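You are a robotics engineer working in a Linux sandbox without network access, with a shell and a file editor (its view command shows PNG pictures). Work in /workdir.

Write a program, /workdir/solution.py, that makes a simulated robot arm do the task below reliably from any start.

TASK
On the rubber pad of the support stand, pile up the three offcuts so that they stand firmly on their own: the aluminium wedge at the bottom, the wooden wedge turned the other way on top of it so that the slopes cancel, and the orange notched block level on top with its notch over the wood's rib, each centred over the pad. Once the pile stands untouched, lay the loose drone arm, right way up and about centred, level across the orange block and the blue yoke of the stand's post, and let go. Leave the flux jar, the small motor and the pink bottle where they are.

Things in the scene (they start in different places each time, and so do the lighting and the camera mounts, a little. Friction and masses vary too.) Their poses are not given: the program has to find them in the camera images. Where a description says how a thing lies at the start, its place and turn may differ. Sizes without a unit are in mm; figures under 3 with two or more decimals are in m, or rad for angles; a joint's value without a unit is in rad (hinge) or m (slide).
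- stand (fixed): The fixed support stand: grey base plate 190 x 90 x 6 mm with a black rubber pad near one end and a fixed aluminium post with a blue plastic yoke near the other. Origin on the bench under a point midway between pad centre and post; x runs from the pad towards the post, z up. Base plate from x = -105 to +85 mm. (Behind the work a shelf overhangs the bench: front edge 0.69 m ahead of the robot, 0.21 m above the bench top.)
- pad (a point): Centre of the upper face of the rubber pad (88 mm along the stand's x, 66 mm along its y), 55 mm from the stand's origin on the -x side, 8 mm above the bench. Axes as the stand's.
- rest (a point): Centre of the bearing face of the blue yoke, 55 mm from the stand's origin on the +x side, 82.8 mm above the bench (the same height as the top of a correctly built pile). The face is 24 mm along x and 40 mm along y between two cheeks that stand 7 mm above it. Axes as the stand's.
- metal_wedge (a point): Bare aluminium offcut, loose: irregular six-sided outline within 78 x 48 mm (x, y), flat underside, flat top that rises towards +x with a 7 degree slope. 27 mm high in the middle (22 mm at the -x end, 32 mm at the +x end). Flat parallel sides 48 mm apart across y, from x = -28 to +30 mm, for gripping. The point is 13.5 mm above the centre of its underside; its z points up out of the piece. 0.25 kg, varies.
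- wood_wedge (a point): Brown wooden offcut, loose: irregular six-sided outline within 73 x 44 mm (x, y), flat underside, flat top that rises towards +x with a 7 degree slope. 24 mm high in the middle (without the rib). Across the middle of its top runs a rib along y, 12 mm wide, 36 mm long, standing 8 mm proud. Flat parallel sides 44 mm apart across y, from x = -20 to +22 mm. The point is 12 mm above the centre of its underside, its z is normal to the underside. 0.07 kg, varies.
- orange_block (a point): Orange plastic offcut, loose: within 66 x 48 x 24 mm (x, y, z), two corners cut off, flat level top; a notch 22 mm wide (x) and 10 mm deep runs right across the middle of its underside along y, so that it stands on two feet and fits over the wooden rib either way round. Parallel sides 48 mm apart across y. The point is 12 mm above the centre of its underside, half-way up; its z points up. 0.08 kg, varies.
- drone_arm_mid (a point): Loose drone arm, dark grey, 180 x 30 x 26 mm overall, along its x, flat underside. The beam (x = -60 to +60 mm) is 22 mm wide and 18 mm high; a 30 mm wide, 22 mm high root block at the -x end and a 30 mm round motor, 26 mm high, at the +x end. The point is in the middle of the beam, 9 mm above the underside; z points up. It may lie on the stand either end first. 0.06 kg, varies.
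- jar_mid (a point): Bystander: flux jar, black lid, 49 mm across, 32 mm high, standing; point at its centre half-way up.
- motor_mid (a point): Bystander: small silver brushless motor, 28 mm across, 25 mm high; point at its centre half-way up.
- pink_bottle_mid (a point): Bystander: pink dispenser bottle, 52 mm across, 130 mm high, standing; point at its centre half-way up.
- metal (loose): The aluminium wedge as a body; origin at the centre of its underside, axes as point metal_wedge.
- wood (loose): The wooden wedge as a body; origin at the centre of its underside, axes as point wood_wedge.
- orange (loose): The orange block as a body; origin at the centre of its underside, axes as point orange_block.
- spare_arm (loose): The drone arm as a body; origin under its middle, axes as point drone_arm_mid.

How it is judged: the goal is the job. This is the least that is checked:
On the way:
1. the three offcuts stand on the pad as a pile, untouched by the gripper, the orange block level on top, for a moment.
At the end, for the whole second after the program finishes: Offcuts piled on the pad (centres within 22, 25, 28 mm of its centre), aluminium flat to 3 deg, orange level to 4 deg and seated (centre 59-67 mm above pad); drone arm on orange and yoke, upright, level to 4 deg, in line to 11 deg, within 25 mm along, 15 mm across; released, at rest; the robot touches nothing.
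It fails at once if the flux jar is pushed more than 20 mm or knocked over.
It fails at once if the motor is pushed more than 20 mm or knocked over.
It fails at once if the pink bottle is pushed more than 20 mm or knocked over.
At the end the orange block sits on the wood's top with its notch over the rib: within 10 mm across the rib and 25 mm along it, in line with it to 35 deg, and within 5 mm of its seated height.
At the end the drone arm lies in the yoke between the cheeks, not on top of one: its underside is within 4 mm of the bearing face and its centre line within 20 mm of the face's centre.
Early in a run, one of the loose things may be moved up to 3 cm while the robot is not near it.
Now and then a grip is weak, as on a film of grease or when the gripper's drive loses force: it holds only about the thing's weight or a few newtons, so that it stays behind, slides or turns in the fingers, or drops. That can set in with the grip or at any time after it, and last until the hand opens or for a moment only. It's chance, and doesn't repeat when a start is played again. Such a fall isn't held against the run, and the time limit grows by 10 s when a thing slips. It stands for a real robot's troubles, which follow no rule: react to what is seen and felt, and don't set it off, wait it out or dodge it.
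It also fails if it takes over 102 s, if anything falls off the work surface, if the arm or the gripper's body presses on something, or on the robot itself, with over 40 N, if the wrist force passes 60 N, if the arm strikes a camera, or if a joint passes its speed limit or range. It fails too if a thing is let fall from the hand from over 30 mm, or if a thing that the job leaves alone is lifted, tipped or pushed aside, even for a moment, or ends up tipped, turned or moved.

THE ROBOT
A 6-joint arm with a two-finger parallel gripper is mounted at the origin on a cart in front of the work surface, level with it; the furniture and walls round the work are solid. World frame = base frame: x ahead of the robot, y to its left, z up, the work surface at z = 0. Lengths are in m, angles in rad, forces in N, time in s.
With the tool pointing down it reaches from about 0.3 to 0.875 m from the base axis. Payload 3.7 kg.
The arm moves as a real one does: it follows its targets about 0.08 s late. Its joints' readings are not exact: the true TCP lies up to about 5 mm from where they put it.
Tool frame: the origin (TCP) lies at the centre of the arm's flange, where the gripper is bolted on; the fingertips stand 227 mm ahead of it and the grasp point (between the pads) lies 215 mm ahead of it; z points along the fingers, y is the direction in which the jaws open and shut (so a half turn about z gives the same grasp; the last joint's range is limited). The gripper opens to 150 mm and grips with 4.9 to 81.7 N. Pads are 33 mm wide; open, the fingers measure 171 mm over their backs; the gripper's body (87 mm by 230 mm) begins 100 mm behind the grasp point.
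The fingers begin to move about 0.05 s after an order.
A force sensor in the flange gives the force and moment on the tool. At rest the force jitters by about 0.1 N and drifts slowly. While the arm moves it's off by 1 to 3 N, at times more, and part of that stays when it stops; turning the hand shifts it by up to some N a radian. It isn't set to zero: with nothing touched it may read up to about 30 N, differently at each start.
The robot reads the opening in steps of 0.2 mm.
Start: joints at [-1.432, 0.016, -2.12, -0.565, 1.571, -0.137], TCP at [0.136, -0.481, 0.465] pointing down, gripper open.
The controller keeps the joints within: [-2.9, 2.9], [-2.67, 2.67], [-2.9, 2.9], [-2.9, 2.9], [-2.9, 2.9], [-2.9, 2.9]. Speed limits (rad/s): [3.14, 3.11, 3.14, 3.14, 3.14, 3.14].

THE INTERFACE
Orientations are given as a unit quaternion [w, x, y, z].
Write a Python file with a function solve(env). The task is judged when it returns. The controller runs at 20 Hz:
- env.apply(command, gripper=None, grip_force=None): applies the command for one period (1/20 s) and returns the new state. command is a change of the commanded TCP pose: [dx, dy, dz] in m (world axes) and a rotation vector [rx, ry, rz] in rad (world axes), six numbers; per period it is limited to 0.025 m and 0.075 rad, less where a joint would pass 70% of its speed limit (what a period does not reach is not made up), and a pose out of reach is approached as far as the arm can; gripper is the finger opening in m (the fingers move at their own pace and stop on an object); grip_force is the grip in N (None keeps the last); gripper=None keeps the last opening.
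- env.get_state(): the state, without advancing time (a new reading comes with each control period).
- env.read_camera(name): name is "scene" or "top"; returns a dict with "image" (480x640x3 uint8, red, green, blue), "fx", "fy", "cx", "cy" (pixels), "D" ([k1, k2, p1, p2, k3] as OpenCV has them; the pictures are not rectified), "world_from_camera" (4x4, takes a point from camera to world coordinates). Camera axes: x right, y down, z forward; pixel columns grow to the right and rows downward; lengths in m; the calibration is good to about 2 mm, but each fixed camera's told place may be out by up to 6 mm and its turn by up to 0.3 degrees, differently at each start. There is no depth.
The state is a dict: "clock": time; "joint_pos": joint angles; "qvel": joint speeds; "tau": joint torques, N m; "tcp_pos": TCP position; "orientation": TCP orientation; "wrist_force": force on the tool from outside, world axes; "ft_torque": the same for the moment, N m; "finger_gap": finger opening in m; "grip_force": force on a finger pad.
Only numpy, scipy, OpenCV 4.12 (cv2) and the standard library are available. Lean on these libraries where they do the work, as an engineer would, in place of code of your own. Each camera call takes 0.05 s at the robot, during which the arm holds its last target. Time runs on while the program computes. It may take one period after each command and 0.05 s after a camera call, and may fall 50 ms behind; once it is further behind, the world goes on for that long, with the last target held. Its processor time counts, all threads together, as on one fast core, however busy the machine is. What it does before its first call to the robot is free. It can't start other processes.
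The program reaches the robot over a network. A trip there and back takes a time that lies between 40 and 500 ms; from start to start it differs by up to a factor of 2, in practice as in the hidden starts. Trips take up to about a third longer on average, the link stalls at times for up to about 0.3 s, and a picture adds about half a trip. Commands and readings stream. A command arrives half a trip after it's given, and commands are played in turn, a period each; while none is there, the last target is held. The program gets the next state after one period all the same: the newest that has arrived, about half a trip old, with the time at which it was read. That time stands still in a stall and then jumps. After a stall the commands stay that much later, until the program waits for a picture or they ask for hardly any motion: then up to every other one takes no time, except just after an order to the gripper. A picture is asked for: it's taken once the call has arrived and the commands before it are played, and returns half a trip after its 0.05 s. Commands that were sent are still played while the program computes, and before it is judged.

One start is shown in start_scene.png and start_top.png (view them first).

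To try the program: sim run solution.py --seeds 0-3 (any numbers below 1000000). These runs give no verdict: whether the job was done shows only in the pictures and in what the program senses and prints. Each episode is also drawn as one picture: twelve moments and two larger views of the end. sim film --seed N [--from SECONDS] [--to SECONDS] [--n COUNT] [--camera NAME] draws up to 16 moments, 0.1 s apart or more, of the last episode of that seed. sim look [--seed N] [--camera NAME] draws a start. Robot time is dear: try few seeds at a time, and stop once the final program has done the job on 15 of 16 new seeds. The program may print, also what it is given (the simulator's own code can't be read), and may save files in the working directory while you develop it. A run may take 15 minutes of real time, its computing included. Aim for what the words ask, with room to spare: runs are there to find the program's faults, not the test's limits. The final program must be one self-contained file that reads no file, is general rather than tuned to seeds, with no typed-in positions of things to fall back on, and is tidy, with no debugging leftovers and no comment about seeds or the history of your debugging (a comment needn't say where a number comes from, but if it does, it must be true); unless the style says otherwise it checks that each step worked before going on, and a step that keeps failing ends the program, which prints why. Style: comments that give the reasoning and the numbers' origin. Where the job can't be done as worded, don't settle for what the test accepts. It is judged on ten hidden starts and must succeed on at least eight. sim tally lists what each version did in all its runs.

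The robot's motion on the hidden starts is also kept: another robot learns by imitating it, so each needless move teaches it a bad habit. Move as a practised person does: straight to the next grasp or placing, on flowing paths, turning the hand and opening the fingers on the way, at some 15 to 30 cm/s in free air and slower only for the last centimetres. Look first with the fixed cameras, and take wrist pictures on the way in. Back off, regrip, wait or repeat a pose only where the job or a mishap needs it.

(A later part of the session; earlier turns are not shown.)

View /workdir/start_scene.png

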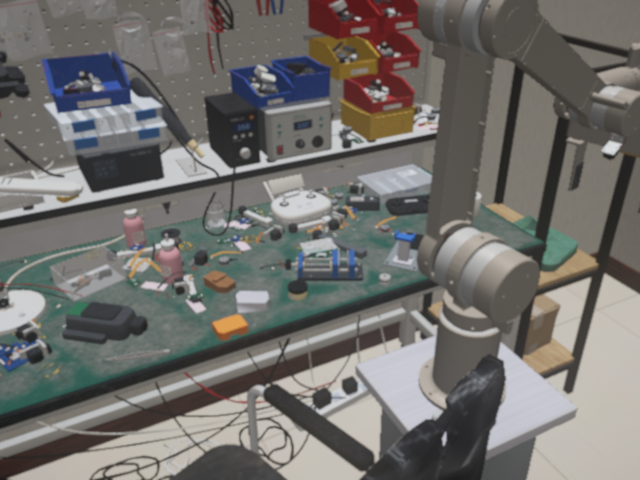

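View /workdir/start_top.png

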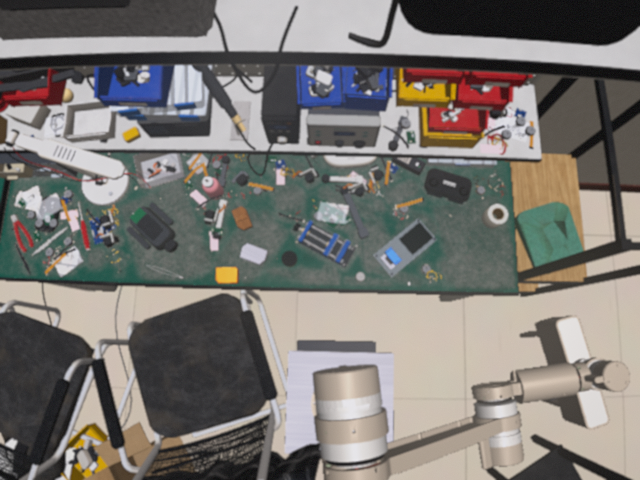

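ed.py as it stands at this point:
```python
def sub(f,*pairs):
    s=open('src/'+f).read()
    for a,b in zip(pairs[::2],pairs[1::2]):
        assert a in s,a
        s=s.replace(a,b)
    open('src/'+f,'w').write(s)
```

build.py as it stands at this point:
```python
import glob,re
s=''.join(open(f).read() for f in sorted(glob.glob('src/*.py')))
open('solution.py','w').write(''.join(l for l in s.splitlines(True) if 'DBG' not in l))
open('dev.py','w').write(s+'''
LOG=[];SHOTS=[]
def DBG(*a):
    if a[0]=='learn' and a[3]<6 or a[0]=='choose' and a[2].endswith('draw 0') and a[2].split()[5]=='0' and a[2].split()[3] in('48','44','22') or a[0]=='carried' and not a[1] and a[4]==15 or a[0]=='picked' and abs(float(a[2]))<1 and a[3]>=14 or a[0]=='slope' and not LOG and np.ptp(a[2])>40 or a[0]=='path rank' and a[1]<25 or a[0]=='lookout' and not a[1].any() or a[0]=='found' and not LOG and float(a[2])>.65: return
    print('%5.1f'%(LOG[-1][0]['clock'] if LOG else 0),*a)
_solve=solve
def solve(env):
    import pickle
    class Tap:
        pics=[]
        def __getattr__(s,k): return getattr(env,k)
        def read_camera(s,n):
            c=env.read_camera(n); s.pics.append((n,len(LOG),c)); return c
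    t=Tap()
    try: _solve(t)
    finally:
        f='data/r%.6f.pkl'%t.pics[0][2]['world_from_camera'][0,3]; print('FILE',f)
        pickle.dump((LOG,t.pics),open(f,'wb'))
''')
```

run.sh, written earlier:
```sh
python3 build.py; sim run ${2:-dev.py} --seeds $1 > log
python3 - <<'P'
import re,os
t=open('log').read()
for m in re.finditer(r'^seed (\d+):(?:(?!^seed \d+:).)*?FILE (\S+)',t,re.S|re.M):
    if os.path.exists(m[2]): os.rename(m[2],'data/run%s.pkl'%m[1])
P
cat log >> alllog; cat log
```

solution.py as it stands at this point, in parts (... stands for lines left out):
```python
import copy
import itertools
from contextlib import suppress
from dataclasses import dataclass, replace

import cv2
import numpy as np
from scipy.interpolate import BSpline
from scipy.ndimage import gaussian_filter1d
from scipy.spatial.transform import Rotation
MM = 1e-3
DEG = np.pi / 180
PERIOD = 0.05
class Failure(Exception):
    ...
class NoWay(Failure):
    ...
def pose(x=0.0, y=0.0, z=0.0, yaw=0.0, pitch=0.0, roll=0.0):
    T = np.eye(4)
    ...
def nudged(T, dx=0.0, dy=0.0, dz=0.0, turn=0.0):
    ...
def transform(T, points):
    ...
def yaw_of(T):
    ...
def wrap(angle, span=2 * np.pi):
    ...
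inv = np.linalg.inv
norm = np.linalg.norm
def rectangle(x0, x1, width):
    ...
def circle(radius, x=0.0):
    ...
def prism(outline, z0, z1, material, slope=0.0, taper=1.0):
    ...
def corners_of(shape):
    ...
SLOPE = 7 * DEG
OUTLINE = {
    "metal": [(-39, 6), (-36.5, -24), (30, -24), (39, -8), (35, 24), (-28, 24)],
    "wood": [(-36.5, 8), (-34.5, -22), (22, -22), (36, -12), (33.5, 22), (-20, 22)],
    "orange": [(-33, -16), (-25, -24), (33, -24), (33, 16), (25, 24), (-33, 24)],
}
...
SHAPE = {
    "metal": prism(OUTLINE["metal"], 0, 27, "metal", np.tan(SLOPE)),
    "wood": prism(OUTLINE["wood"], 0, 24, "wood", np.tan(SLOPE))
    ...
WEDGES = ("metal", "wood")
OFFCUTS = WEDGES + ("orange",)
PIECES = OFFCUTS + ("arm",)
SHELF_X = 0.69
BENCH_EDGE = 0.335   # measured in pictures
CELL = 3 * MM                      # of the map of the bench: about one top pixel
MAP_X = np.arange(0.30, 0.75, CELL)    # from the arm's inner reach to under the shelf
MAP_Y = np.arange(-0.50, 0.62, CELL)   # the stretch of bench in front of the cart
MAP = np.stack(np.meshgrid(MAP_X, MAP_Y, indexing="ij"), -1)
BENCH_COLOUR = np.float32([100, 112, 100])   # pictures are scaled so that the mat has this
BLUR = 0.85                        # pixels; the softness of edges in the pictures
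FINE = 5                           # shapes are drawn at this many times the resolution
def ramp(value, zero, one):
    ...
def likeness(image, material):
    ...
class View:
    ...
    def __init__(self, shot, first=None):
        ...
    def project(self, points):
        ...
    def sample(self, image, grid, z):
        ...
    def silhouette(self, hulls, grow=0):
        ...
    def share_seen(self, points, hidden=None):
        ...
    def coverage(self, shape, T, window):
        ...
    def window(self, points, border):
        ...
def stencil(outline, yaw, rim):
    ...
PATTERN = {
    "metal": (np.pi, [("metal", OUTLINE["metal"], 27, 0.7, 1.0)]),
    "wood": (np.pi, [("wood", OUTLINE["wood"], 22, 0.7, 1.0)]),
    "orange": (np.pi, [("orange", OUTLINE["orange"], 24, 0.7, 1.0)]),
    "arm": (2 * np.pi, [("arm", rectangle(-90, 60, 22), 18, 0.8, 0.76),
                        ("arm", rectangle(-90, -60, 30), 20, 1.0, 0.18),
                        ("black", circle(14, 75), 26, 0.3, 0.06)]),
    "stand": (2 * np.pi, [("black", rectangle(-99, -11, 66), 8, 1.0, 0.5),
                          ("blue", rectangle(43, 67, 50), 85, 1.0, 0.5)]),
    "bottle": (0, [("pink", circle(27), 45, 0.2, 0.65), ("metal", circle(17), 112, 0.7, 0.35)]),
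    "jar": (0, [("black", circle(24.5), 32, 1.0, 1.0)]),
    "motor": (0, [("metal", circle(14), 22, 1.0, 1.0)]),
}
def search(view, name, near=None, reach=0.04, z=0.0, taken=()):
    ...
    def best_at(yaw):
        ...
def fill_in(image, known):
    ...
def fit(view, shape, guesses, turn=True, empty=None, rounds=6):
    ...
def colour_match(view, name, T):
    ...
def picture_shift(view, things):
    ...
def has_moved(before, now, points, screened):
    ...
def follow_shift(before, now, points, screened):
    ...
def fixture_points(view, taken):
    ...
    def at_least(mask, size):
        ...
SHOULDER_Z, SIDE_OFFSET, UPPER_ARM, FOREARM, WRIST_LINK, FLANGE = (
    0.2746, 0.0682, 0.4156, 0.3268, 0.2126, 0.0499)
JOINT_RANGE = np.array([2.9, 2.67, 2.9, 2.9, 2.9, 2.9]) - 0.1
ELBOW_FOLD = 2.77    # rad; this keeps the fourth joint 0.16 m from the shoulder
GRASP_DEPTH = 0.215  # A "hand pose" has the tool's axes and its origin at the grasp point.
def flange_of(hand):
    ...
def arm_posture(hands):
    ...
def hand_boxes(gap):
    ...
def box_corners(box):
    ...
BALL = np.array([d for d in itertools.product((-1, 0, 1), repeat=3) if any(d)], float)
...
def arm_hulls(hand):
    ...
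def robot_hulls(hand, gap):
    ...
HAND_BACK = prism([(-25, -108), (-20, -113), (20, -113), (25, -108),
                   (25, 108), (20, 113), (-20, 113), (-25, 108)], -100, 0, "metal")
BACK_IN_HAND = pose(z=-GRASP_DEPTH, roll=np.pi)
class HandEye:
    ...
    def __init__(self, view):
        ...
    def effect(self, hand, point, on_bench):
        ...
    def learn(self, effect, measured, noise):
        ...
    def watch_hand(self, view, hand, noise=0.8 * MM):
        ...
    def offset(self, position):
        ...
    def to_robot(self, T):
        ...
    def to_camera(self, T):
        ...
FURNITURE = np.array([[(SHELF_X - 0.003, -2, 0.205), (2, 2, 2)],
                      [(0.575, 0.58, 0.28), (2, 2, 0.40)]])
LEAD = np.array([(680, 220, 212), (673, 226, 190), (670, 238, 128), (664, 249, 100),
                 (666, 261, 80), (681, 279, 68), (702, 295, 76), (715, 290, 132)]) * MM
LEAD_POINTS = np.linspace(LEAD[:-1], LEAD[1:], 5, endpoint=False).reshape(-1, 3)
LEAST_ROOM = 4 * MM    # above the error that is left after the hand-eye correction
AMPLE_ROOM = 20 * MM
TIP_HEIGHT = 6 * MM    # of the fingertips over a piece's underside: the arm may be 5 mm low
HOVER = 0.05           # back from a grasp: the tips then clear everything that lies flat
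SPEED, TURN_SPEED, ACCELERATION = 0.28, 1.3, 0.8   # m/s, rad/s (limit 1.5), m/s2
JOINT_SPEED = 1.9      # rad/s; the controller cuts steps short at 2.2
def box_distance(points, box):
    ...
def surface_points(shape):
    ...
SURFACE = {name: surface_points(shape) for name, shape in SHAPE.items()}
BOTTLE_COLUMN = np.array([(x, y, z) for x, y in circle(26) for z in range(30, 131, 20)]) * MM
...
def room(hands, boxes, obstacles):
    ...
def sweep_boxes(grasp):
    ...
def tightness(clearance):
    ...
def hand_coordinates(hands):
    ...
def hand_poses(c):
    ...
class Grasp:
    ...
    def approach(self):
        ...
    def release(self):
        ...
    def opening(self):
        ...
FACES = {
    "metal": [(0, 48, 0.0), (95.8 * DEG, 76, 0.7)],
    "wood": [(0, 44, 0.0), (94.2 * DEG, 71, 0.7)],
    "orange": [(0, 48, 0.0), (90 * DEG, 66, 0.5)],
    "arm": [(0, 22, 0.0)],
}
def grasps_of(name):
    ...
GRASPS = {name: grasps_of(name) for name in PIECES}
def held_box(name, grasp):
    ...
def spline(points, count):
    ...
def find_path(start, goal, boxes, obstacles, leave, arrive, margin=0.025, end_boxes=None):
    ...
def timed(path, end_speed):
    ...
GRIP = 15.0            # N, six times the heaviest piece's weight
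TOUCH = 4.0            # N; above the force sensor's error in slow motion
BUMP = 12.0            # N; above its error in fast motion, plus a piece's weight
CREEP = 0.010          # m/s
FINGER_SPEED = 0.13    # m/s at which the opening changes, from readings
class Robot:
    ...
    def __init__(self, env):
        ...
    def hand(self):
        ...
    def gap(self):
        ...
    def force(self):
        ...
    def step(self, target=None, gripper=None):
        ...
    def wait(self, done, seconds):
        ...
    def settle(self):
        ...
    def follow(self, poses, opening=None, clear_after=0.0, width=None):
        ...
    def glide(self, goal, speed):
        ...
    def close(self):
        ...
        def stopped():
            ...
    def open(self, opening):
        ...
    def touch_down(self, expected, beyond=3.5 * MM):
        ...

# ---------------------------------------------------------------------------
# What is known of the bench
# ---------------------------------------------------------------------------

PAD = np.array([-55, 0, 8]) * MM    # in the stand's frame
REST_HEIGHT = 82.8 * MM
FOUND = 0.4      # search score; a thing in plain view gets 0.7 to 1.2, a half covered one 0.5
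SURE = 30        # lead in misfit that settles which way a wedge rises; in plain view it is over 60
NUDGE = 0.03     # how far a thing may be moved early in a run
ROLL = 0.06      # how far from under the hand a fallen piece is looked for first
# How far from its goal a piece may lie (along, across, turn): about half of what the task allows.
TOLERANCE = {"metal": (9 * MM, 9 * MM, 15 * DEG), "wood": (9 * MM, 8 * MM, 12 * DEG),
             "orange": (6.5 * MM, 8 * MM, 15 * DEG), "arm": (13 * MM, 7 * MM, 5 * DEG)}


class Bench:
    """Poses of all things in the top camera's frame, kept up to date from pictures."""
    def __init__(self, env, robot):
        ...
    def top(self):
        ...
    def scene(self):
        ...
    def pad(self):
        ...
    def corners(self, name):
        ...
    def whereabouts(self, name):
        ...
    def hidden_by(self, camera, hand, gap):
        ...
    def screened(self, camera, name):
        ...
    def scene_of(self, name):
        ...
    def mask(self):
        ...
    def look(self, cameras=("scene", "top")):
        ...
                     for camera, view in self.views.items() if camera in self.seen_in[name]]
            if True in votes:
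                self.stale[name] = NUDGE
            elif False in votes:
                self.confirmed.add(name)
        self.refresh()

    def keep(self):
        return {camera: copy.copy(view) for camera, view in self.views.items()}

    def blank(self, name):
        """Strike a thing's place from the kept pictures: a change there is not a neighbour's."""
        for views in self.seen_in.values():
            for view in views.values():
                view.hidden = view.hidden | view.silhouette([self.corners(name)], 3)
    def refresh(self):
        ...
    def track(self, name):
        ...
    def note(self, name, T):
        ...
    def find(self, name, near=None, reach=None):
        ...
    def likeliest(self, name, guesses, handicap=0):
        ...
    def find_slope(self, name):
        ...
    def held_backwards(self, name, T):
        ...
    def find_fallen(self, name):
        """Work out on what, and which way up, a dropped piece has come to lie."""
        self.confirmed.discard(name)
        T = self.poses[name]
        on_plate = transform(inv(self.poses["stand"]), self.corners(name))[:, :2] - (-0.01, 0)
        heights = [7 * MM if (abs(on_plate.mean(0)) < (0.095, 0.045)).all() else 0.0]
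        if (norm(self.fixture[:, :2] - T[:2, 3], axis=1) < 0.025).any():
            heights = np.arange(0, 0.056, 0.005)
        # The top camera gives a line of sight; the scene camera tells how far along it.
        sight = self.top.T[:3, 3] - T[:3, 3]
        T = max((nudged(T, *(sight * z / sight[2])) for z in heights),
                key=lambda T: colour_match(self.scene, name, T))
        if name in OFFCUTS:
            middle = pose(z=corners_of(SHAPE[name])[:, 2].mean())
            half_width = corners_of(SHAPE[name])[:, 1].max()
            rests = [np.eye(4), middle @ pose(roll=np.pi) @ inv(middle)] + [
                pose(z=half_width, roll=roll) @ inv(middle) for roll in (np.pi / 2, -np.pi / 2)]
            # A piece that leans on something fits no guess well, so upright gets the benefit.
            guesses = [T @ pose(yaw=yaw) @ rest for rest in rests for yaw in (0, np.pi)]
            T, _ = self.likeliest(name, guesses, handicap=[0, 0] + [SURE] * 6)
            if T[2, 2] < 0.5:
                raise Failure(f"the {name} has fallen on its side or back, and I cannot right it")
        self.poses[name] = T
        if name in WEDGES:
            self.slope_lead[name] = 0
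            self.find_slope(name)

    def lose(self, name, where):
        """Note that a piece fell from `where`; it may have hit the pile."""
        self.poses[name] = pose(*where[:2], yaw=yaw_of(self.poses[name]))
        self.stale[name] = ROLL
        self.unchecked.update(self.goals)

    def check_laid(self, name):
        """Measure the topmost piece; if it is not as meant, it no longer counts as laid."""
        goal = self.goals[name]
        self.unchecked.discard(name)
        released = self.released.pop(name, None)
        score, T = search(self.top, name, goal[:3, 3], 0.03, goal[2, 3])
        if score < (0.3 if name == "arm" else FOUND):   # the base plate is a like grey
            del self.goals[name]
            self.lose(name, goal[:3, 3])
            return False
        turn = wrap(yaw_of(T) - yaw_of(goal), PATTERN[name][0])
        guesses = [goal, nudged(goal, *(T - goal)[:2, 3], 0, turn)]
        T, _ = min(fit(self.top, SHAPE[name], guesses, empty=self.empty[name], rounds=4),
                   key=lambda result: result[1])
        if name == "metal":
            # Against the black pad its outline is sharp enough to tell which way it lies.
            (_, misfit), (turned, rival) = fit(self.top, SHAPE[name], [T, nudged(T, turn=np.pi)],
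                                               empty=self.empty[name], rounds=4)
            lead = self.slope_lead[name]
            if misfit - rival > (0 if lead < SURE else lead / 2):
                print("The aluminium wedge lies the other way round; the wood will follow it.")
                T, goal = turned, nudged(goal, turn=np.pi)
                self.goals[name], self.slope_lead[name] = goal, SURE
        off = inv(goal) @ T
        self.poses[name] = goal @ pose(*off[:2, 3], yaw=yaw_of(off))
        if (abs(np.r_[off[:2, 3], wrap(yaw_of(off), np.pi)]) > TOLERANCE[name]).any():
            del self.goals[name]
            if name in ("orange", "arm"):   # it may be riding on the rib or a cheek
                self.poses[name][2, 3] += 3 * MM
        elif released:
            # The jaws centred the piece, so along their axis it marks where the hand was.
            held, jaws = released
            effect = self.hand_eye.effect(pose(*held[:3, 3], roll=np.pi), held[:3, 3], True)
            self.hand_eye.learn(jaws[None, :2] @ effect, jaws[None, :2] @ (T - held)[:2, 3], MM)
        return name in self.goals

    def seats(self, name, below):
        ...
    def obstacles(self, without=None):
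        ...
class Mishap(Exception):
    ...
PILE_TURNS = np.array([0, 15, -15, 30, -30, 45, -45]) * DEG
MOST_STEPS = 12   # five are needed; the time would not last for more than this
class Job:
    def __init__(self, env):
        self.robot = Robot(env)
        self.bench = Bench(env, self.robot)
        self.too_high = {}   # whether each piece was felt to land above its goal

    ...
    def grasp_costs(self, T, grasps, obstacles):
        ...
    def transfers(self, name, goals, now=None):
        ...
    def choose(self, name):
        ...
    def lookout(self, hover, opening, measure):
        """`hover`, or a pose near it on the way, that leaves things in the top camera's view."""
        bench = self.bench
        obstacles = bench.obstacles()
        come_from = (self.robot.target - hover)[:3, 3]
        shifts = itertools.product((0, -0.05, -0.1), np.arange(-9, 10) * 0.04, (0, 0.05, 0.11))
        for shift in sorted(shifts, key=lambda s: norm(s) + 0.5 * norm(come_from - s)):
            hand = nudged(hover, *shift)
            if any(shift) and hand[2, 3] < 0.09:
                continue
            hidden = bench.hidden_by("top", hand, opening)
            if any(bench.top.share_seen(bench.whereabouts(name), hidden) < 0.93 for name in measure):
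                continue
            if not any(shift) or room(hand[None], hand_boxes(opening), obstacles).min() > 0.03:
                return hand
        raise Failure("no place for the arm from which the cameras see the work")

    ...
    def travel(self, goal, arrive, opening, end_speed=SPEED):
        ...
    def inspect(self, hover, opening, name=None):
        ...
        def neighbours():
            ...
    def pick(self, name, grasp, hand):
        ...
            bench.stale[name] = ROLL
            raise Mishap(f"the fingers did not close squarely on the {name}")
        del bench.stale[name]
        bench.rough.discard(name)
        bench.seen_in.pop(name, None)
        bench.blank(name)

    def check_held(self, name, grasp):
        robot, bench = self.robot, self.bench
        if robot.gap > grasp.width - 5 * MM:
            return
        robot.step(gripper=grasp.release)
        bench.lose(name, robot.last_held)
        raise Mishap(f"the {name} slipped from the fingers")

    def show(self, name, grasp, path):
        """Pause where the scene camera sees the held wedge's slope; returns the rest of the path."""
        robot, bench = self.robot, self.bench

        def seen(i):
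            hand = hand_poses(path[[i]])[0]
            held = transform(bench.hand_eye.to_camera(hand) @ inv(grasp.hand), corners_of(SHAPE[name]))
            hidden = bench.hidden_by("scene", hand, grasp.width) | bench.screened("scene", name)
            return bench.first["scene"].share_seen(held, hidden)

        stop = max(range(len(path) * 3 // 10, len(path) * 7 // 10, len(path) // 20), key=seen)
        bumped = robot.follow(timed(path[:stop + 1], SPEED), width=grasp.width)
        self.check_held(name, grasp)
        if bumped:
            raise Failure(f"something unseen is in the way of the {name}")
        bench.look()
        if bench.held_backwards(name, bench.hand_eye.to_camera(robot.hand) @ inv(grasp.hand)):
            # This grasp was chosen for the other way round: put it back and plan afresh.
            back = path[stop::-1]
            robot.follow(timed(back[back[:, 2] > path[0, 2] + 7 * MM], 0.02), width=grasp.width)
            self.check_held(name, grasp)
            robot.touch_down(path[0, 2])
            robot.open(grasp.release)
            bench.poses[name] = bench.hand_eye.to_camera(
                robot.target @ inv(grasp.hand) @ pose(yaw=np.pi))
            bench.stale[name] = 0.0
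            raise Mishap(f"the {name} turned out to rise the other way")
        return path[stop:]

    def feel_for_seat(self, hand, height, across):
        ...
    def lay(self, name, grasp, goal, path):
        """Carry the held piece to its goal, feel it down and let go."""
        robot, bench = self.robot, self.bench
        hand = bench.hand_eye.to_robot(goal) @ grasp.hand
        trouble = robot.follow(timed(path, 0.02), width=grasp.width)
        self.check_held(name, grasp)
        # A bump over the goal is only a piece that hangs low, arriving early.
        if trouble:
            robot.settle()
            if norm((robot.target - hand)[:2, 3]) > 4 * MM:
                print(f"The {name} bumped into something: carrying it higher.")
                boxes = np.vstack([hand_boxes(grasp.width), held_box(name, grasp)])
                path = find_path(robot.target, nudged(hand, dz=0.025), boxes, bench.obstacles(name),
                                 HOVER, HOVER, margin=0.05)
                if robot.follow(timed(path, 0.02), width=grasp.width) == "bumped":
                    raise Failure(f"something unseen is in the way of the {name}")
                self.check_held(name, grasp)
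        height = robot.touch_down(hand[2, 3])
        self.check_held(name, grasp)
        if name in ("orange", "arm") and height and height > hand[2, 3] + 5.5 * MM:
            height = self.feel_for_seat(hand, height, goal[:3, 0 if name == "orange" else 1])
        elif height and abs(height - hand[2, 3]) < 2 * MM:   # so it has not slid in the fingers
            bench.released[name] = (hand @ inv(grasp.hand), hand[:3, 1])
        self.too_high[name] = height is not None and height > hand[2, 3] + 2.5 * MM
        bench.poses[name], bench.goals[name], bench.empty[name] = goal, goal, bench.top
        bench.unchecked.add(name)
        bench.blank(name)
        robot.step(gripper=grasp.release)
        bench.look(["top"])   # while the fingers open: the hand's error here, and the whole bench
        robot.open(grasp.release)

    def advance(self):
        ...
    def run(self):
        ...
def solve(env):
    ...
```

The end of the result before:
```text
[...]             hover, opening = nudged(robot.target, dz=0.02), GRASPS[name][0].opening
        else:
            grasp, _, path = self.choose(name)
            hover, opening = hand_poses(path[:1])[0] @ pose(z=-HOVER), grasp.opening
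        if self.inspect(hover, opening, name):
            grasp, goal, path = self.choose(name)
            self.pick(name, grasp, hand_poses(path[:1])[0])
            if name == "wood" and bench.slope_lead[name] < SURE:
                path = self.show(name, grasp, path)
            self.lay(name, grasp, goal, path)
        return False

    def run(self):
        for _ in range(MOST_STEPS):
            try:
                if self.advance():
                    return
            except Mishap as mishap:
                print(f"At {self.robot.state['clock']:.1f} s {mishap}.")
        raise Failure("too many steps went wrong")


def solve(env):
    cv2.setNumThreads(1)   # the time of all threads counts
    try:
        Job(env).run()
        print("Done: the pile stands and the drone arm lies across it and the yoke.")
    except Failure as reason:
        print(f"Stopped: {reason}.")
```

```bash
cd /workdir; export OMP_NUM_THREADS=1 OPENBLAS_NUM_THREADS=1; python3 - <<'E'
from ed import sub
sub('a_geo.py','import copy\n','''"""Pile three offcuts on the stand's pad and lay the drone arm across the pile and the yoke.

1. Find everything in the top picture by colour and outline, and fit a drawing of its shape.
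   The slanting scene camera tells which way each wedge rises.
2. For each piece choose a grasp and a path on which the wide gripper body clears the shelf,
   the bottle and everything else, both where it takes the piece and where it lays it.
3. Stop once on the way in. The pictures taken there correct the offset between camera and
   arm, show whether anything has been moved, and check the piece laid before.
4. Grip, carry, feel the piece down and let go. After a slip, find it again and start over.

Lengths are in m unless marked as mm.
"""

import copy
''')
sub('g_job.py','a thing in plain view gets 0.7 to 1.2, a half covered one 0.5','things get about 0.6 to 1.2, even when half covered',
'''# How far from its goal a piece may lie (along, across, turn): about half of what the task allows.''','''# How far from its goal a piece may lie (along, across, turn): well inside what the task allows.''',
'self.unchecked.update(self.goals)','self.unchecked.update(list(self.goals)[-1:])',
'''            del self.goals[name]
            if name in ("orange"''','''            del self.goals[name]
            self.confirmed.discard(name)
            if name in ("orange"''','''        if (abs(np.r_[off''','''        print(f"The {name} lies {norm(off[:2, 3]) / MM:.0f} mm and "
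              f"{abs(yaw_of(off)) / DEG:.0f} degrees from its goal.")
        if (abs(np.r_[off''','''    def lose(self''','''    def let_go(self, name, goal):
        """Note that a piece has left the fingers over its goal."""
        self.poses[name], self.goals[name], self.empty[name] = goal, goal, self.top
        self.unchecked.add(name)
        self.blank(name)

    def lose(self''','''    def keep(self):
''','''    def keep(self):
        """Copies of the newest views, whose masks can be added to without harm."""
''','''        on_plate = transform(inv(self.poses["stand"]), self.corners(name))[:, :2] - (-0.01, 0)
        heights = [7 * MM if (abs(on_plate.mean(0)) < (0.095, 0.045)).all() else 0.0]
''','''        x, y, _ = transform(inv(self.poses["stand"]), T[:3, 3]) / MM
        heights = [7 * MM if -105 < x < 85 and abs(y) < 45 else 0.0]   # base plate or bench
''')
sub('h_job.py','''    def check_held(self, name, grasp):
''','''    def check_held(self, name, grasp, goal=None):
''','''        bench.lose(name, robot.last_held)
''','''        if goal is not None and norm(robot.last_held[:2] - goal[:2, 3]) < 0.025:
            bench.let_go(name, goal)   # it may have fallen into place; the next look will tell
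        else:
            bench.lose(name, robot.last_held)
''','''        self.check_held(name, grasp)
        # A bump''','''        self.check_held(name, grasp, goal)
        # A bump''','''                self.check_held(name, grasp)
        height''','''                self.check_held(name, grasp, goal)
        height''','''        self.check_held(name, grasp)
        if name in ("orange"''','''        self.check_held(name, grasp, goal)
        if name in ("orange"''','''        self.too_high[name] = height is not None and height > hand[2, 3] + 2.5 * MM
        bench.poses[name], bench.goals[name], bench.empty[name] = goal, goal, bench.top
        bench.unchecked.add(name)
        bench.blank(name)
''','''        if height is None:   # a weak grip gives way before a touch can be felt
            print(f"The {name} was not felt to land; the next look will tell.")
        else:
            print(f"The {name} landed {(height - hand[2, 3]) / MM:+.0f} mm from the planned height.")
        self.too_high[name] = height is not None and height > hand[2, 3] + 2.5 * MM
        bench.let_go(name, goal)
''','self.too_high = {}   # whether each piece was felt to land above its goal','self.too_high = dict.fromkeys(PIECES, False)   # whether each was felt to land early',
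'''            if any(bench.top.share_seen(bench.whereabouts(name), hidden) < 0.93 for name in measure):
''','''            if any(bench.top.share_seen(bench.whereabouts(name), hidden) < needed[name]
                   for name in measure):
''','''        come_from = ''','''        # Nothing is aimed by the laid orange block, so most of it is enough to check it.
        needed = {name: 0.75 if name == "orange" and name in bench.goals else 0.93
                  for name in measure}
        come_from = ''','''            held = transform(bench.hand_eye.to_camera(hand) @ inv(grasp.hand), corners_of(SHAPE[name]))
''','''            held = bench.hand_eye.to_camera(hand) @ inv(grasp.hand)
''','share_seen(held, hidden)','share_seen(transform(held, corners_of(SHAPE[name])), hidden)',
'''"""Pause where the scene camera sees the held wedge's slope; returns the rest of the path."""''','''"""Pause where the scene camera sees the held wedge; returns the rest of the path."""''',
'mm from the planned height.','mm from its planned height.')
sub('h_job.py','mm from its planned height.','mm from its due height.')
E
python3 build.py; awk 'length>100{print FILENAME": "FNR": "$0}' solution.py; grep -n -i -e dbg -e seed -e 'LOG\b' solution.py; python3 -m pyflakes solution.py 2>&1 | head; bash run.sh 100-107 solution.py
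```

```text
solution.py: 467:     cores = at_least(likeness(flat, "blue") > 0.5, 0.009) | at_least(flat[..., :3].max(-1) < 95, 0.045)
solution.py: 1535:                 raise Failure("the top two pieces both landed high, so the pile is likely not seated")
seed 100: ran (48.25 s, 2.75 s of it while the program computed)
  peaks : {'wrist_N': 14.2, 'joint_speed': 0.51}
    The metal landed +1 mm from its due height.
    The metal lies 3 mm and 1 degrees from its goal.
    The wood landed +0 mm from its due height.
    The wood lies 2 mm and 2 degrees from its goal.
    The orange landed +0 mm from its due height.
    The orange lies 2 mm and 0 degrees from its goal.
    The arm landed +1 mm from its due height.
    The arm lies 5 mm and 0 degrees from its goal.
    Done: the pile stands and the drone arm lies across it and the yoke.
seed 101: ran (41.57 s, 2.22 s of it while the program computed)
  peaks : {'wrist_N': 13.59, 'joint_speed': 0.29}
    The metal landed +1 mm from its due height.
    The metal lies 2 mm and 0 degrees from its goal.
    The wood landed +1 mm from its due height.
    The wood lies 1 mm and 1 degrees from its goal.
    The orange landed +0 mm from its due height.
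    The orange lies 1 mm and 1 degrees from its goal.
    The arm landed +1 mm from its due height.
    The arm lies 1 mm and 1 degrees from its goal.
    Done: the pile stands and the drone arm lies across it and the yoke.
seed 102: ran (46.29 s, 2.37 s of it while the program computed)
  peaks : {'wrist_N': 15.7, 'joint_speed': 0.4}
    The metal landed +1 mm from its due height.
    The metal lies 5 mm and 2 degrees from its goal.
    The wood landed +1 mm from its due height.
    The wood lies 1 mm and 1 degrees from its goal.
    The orange landed +4 mm from its due height.
    The orange lies 3 mm and 1 degrees from its goal.
    The arm landed +1 mm from its due height.
    The arm lies 1 mm and 0 degrees from its goal.
    Done: the pile stands and the drone arm lies across it and the yoke.
seed 103: ran (47.33 s, 3.48 s of it while the program computed)
  peaks : {'wrist_N': 15.51, 'joint_speed': 0.54}
    The metal landed +1 mm from its due height.
    The metal lies 4 mm and 0 degrees from its goal.
    The wood landed +1 mm from its due height.
    The wood lies 1 mm and 0 degrees from its goal.
    The orange landed +1 mm from its due height.
    The orange lies 2 mm and 0 degrees from its goal.
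    The arm was not felt to land; the next look will tell.
    The arm lies 2 mm and 0 degrees from its goal.
    Done: the pile stands and the drone arm lies across it and the yoke.
seed 104: ran (42.54 s, 2.48 s of it while the program computed)
  peaks : {'wrist_N': 11.36, 'joint_speed': 0.54}
    The metal landed +1 mm from its due height.
    The metal lies 1 mm and 0 degrees from its goal.
    The wood landed +1 mm from its due height.
    The wood lies 2 mm and 4 degrees from its goal.
    The orange landed +0 mm from its due height.
    The orange lies 1 mm and 0 degrees from its goal.
    The arm landed +1 mm from its due height.
    The arm lies 1 mm and 0 degrees from its goal.
    Done: the pile stands and the drone arm lies across it and the yoke.
seed 105: ran (42.71 s, 2.19 s of it while the program computed)
  peaks : {'wrist_N': 23.27, 'joint_speed': 0.59}
    The metal landed +7 mm from its due height.
    The metal lies 3 mm and 1 degrees from its goal.
    The wood landed +1 mm from its due height.
    The wood lies 2 mm and 0 degrees from its goal.
    The orange landed +1 mm from its due height.
    The orange lies 2 mm and 0 degrees from its goal.
    The arm landed +1 mm from its due height.
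    The arm lies 1 mm and 1 degrees from its goal.
    Done: the pile stands and the drone arm lies across it and the yoke.
seed 106: ran (53.33 s, 2.86 s of it while the program computed)
  peaks : {'wrist_N': 16.66, 'joint_speed': 0.38}
    At 8.8 s the metal slipped from the fingers.
    The metal landed -0 mm from its due height.
    The metal lies 2 mm and 1 degrees from its goal.
    The wood was not felt to land; the next look will tell.
    The wood lies 1 mm and 1 degrees from its goal.
    The orange landed +1 mm from its due height.
    The orange lies 0 mm and 1 degrees from its goal.
    The arm landed +1 mm from its due height.
    The arm lies 3 mm and 0 degrees from its goal.
    Done: the pile stands and the drone arm lies across it and the yoke.
seed 107: ran (45.01 s, 2.52 s of it while the program computed)
  peaks : {'wrist_N': 18.53, 'joint_speed': 0.6}
    The metal landed +0 mm from its due height.
    The metal lies 6 mm and 1 degrees from its goal.
    The wood landed +1 mm from its due height.
    The wood lies 0 mm and 0 degrees from its goal.
    The orange landed +1 mm from its due height.
    The orange lies 1 mm and 0 degrees from its goal.
    The arm landed +4 mm from its due height.
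    The arm lies 2 mm and 1 degrees from its goal.
    Done: the pile stands and the drone arm lies across it and the yoke.
seed 100 drawn, picture: /workdir/pics/film_80_100.png
seed 101 drawn, picture: /workdir/pics/film_80_101.png
seed 102 drawn, picture: /workdir/pics/film_80_102.png
seed 103 drawn, picture: /workdir/pics/film_80_103.png
seed 104 drawn, picture: /workdir/pics/film_80_104.png
seed 105 drawn, picture: /workdir/pics/film_80_105.png
seed 106 drawn, picture: /workdir/pics/film_80_106.png
seed 107 drawn, picture: /workdir/pics/film_80_107.png
8 run
```

```bash
cd /workdir; bash run.sh 108-115 solution.py | grep -v -E "drawn|landed [+-][01] mm|lies [0-3] mm and [0-2] deg"; python3 - <<'E'
import cv2,glob,numpy as np
o=[]
for s in range(100,116):
    a=cv2.imread(glob.glob(f'pics/film_*_{s}.png')[0])
    im=np.hstack([cv2.resize(a[850:950,335:455],(300,250),interpolation=2),cv2.resize(a[845:925,950:1040],(200,250-72),interpolation=2)[:0].reshape(250,0,3) if 0 else cv2.resize(a[845:925,955:1035],(250,250),interpolation=2)])
    im=cv2.convertScaleAbs(im,alpha=1.4);cv2.putText(im,str(s),(3,20),0,.7,(0,255,255),2);o.append(im)
cv2.imwrite('pics/z.png',np.vstack([np.hstack(o[i:i+4]) for i in range(0,16,4)]))
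E
sim tally | tail -22
```

View /workdir/pics/z.png

```text
seed 108: ran (44.35 s, 2.73 s of it while the program computed)
  peaks : {'wrist_N': 12.53, 'joint_speed': 0.55}
    The wood lies 1 mm and 3 degrees from its goal.
    The orange landed +4 mm from its due height.
    Done: the pile stands and the drone arm lies across it and the yoke.
seed 109: ran (44.57 s, 2.8 s of it while the program computed)
  peaks : {'wrist_N': 10.5, 'joint_speed': 0.33}
    The arm lies 6 mm and 2 degrees from its goal.
    Done: the pile stands and the drone arm lies across it and the yoke.
seed 110: ran (52.45 s, 2.64 s of it while the program computed)
  peaks : {'wrist_N': 16.78, 'joint_speed': 0.54}
    At 9.2 s the metal slipped from the fingers.
    The wood lies 4 mm and 1 degrees from its goal.
    Done: the pile stands and the drone arm lies across it and the yoke.
seed 111: ran (40.25 s, 2.63 s of it while the program computed)
  peaks : {'wrist_N': 12.82, 'joint_speed': 0.55}
    Done: the pile stands and the drone arm lies across it and the yoke.
seed 112: ran (44.66 s, 2.88 s of it while the program computed)
  peaks : {'wrist_N': 22.95, 'joint_speed': 0.38}
    The wood lies 4 mm and 2 degrees from its goal.
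    The arm lies 4 mm and 1 degrees from its goal.
    Done: the pile stands and the drone arm lies across it and the yoke.
seed 113: ran (44.34 s, 2.62 s of it while the program computed)
  peaks : {'wrist_N': 16.91, 'joint_speed': 0.33}
    The metal lies 9 mm and 0 degrees from its goal.
    The arm landed +2 mm from its due height.
    Done: the pile stands and the drone arm lies across it and the yoke.
seed 114: ran (46.87 s, 2.5 s of it while the program computed)
  peaks : {'wrist_N': 12.94, 'joint_speed': 0.37}
    Done: the pile stands and the drone arm lies across it and the yoke.
seed 115: ran (46.55 s, 2.48 s of it while the program computed)
  peaks : {'wrist_N': 24.45, 'joint_speed': 0.41}
    The arm landed +6 mm from its due height.
    The arm lies 4 mm and 0 degrees from its goal.
    Done: the pile stands and the drone arm lies across it and the yoke.
8 run
versions 1-4: 31 runs
version 5, dev.py: 2 runs, on seeds 1-2; peak wrist force 61 N, highest fall 0 mm, largest shift of a thing to be left alone 0 mm
version 6, dev.py: 6 runs, on seeds 1-6; peak wrist force 63 N, highest fall 0 mm, largest shift of a thing to be left alone 0 mm
version 7, dev.py: 13 runs, on seeds 1,7-18; peak wrist force 45 N, highest fall 0 mm, largest shift of a thing to be left alone 0 mm
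version 8, dev.py: 3 runs, on seeds 4,8,18; peak wrist force 15 N, highest fall 0 mm, largest shift of a thing to be left alone 0 mm
version 9, dev.py: 1 runs, on seeds 8; peak wrist force 24 N, highest fall 0 mm, largest shift of a thing to be left alone 0 mm
version 10, inj.py: 2 runs, on seeds 19-20; peak wrist force 46 N, highest fall 6 mm, largest shift of a thing to be left alone 0 mm
version 11, dev.py: 9 runs, on seeds 21-29; peak wrist force 26 N, highest fall 0 mm, largest shift of a thing to be left alone 0 mm
version 12, dev.py: 1 runs, on seeds 29; peak wrist force 8 N, highest fall 0 mm, largest shift of a thing to be left alone 0 mm
version 13, inj.py: 2 runs, on seeds 0,6; peak wrist force 13 N, highest fall 0 mm, largest shift of a thing to be left alone 0 mm
version 14, dev.py: 1 runs, on seeds 29; peak wrist force 15 N, highest fall 0 mm, largest shift of a thing to be left alone 0 mm
version 15, inj.py: 1 runs, on seeds 6; peak wrist force 16 N, highest fall 0 mm, largest shift of a thing to be left alone 0 mm
version 16, solution.py as it stands: 16 runs, on seeds 100-115; peak wrist force 24 N, highest fall 0 mm, largest shift of a thing to be left alone 0 mm
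```

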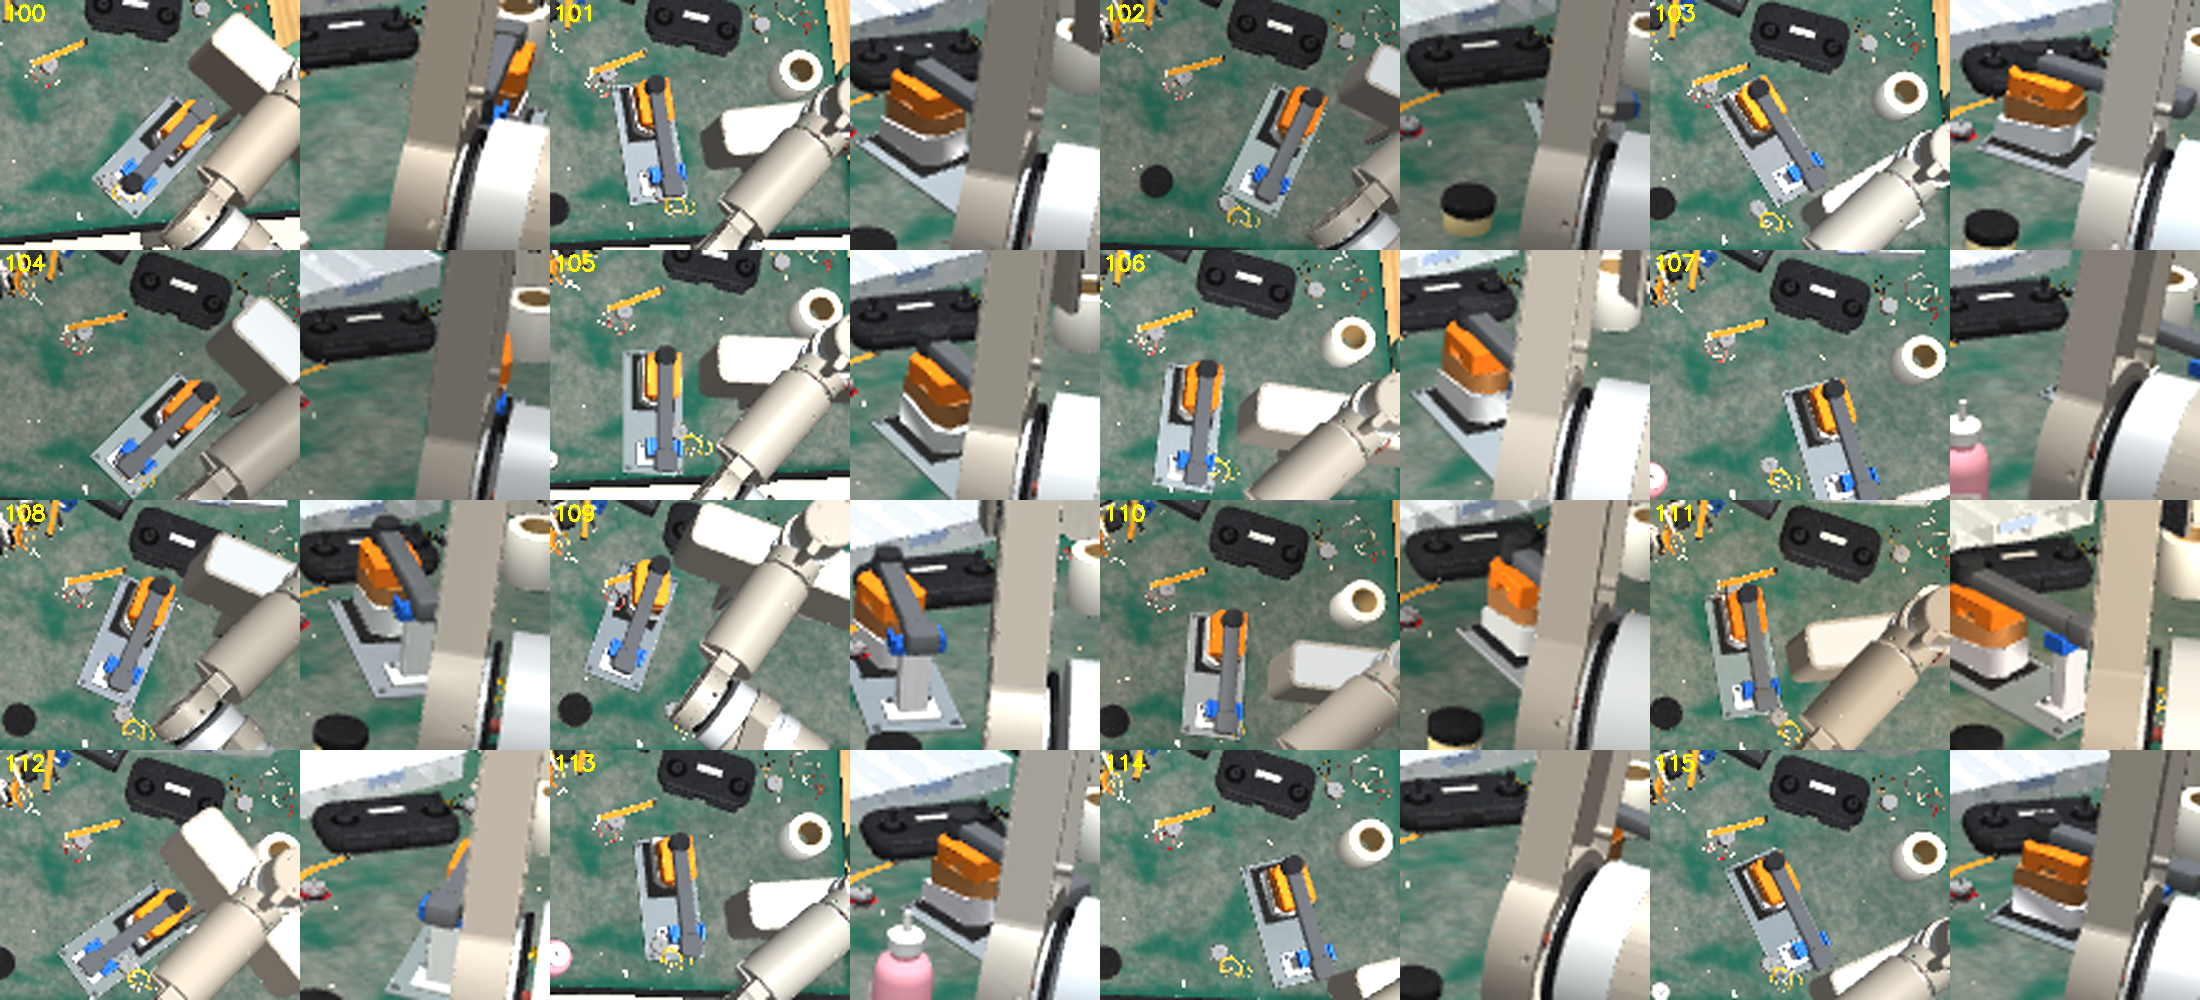

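```bash
cd /workdir; python3 - <<'E'
import cv2,glob,numpy as np
o=[]
for s,(u,v) in ((115,(401,928)),(107,(396,940)),(103,(397,916)),(114,(401,938))):
    a=cv2.imread(glob.glob(f'pics/film_*_{s}.png')[0])
    im=np.vstack([cv2.resize(a[v-45:v+20,u-32:u+18],None,fx=8,fy=8,interpolation=2),cv2.resize(a[850:920,980:1080],None,fx=4,fy=4,interpolation=2)])
    im=cv2.convertScaleAbs(im,alpha=1.4);cv2.putText(im,str(s),(3,20),0,.7,(0,255,255),2);o.append(im)
cv2.imwrite('pics/z.png',np.hstack(o))
E
grep -n -E "open\(['\"]|pickle|^import|^from" solution.py
```

View /workdir/pics/z.png

```text
14:import copy
15:import itertools
16:from contextlib import suppress
17:from dataclasses import dataclass, replace
19:import cv2
20:import numpy as np
21:from scipy.interpolate import BSpline
22:from scipy.ndimage import gaussian_filter1d
23:from scipy.spatial.transform import Rotation
```

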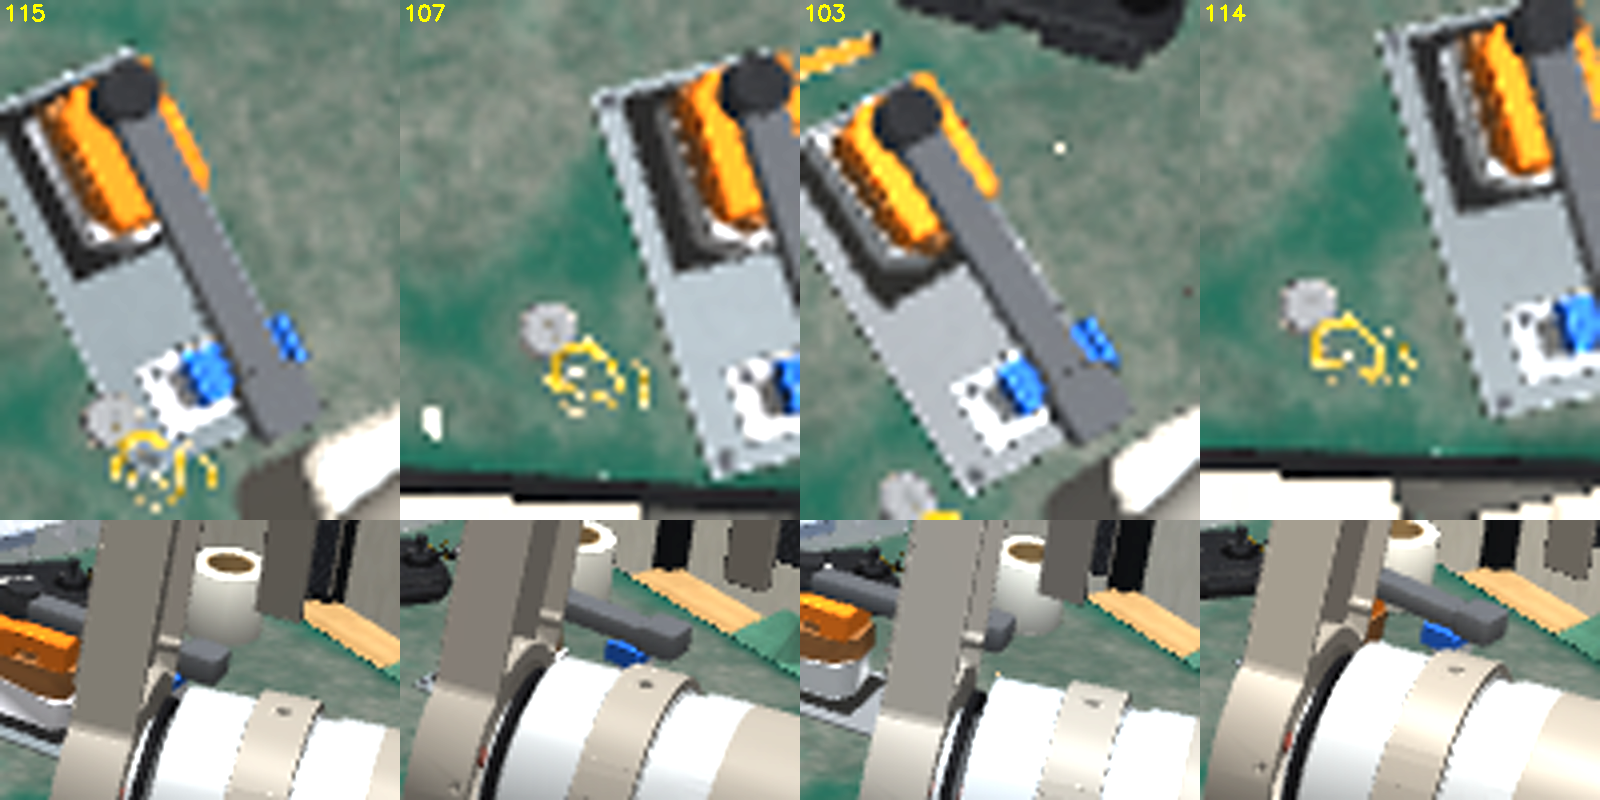

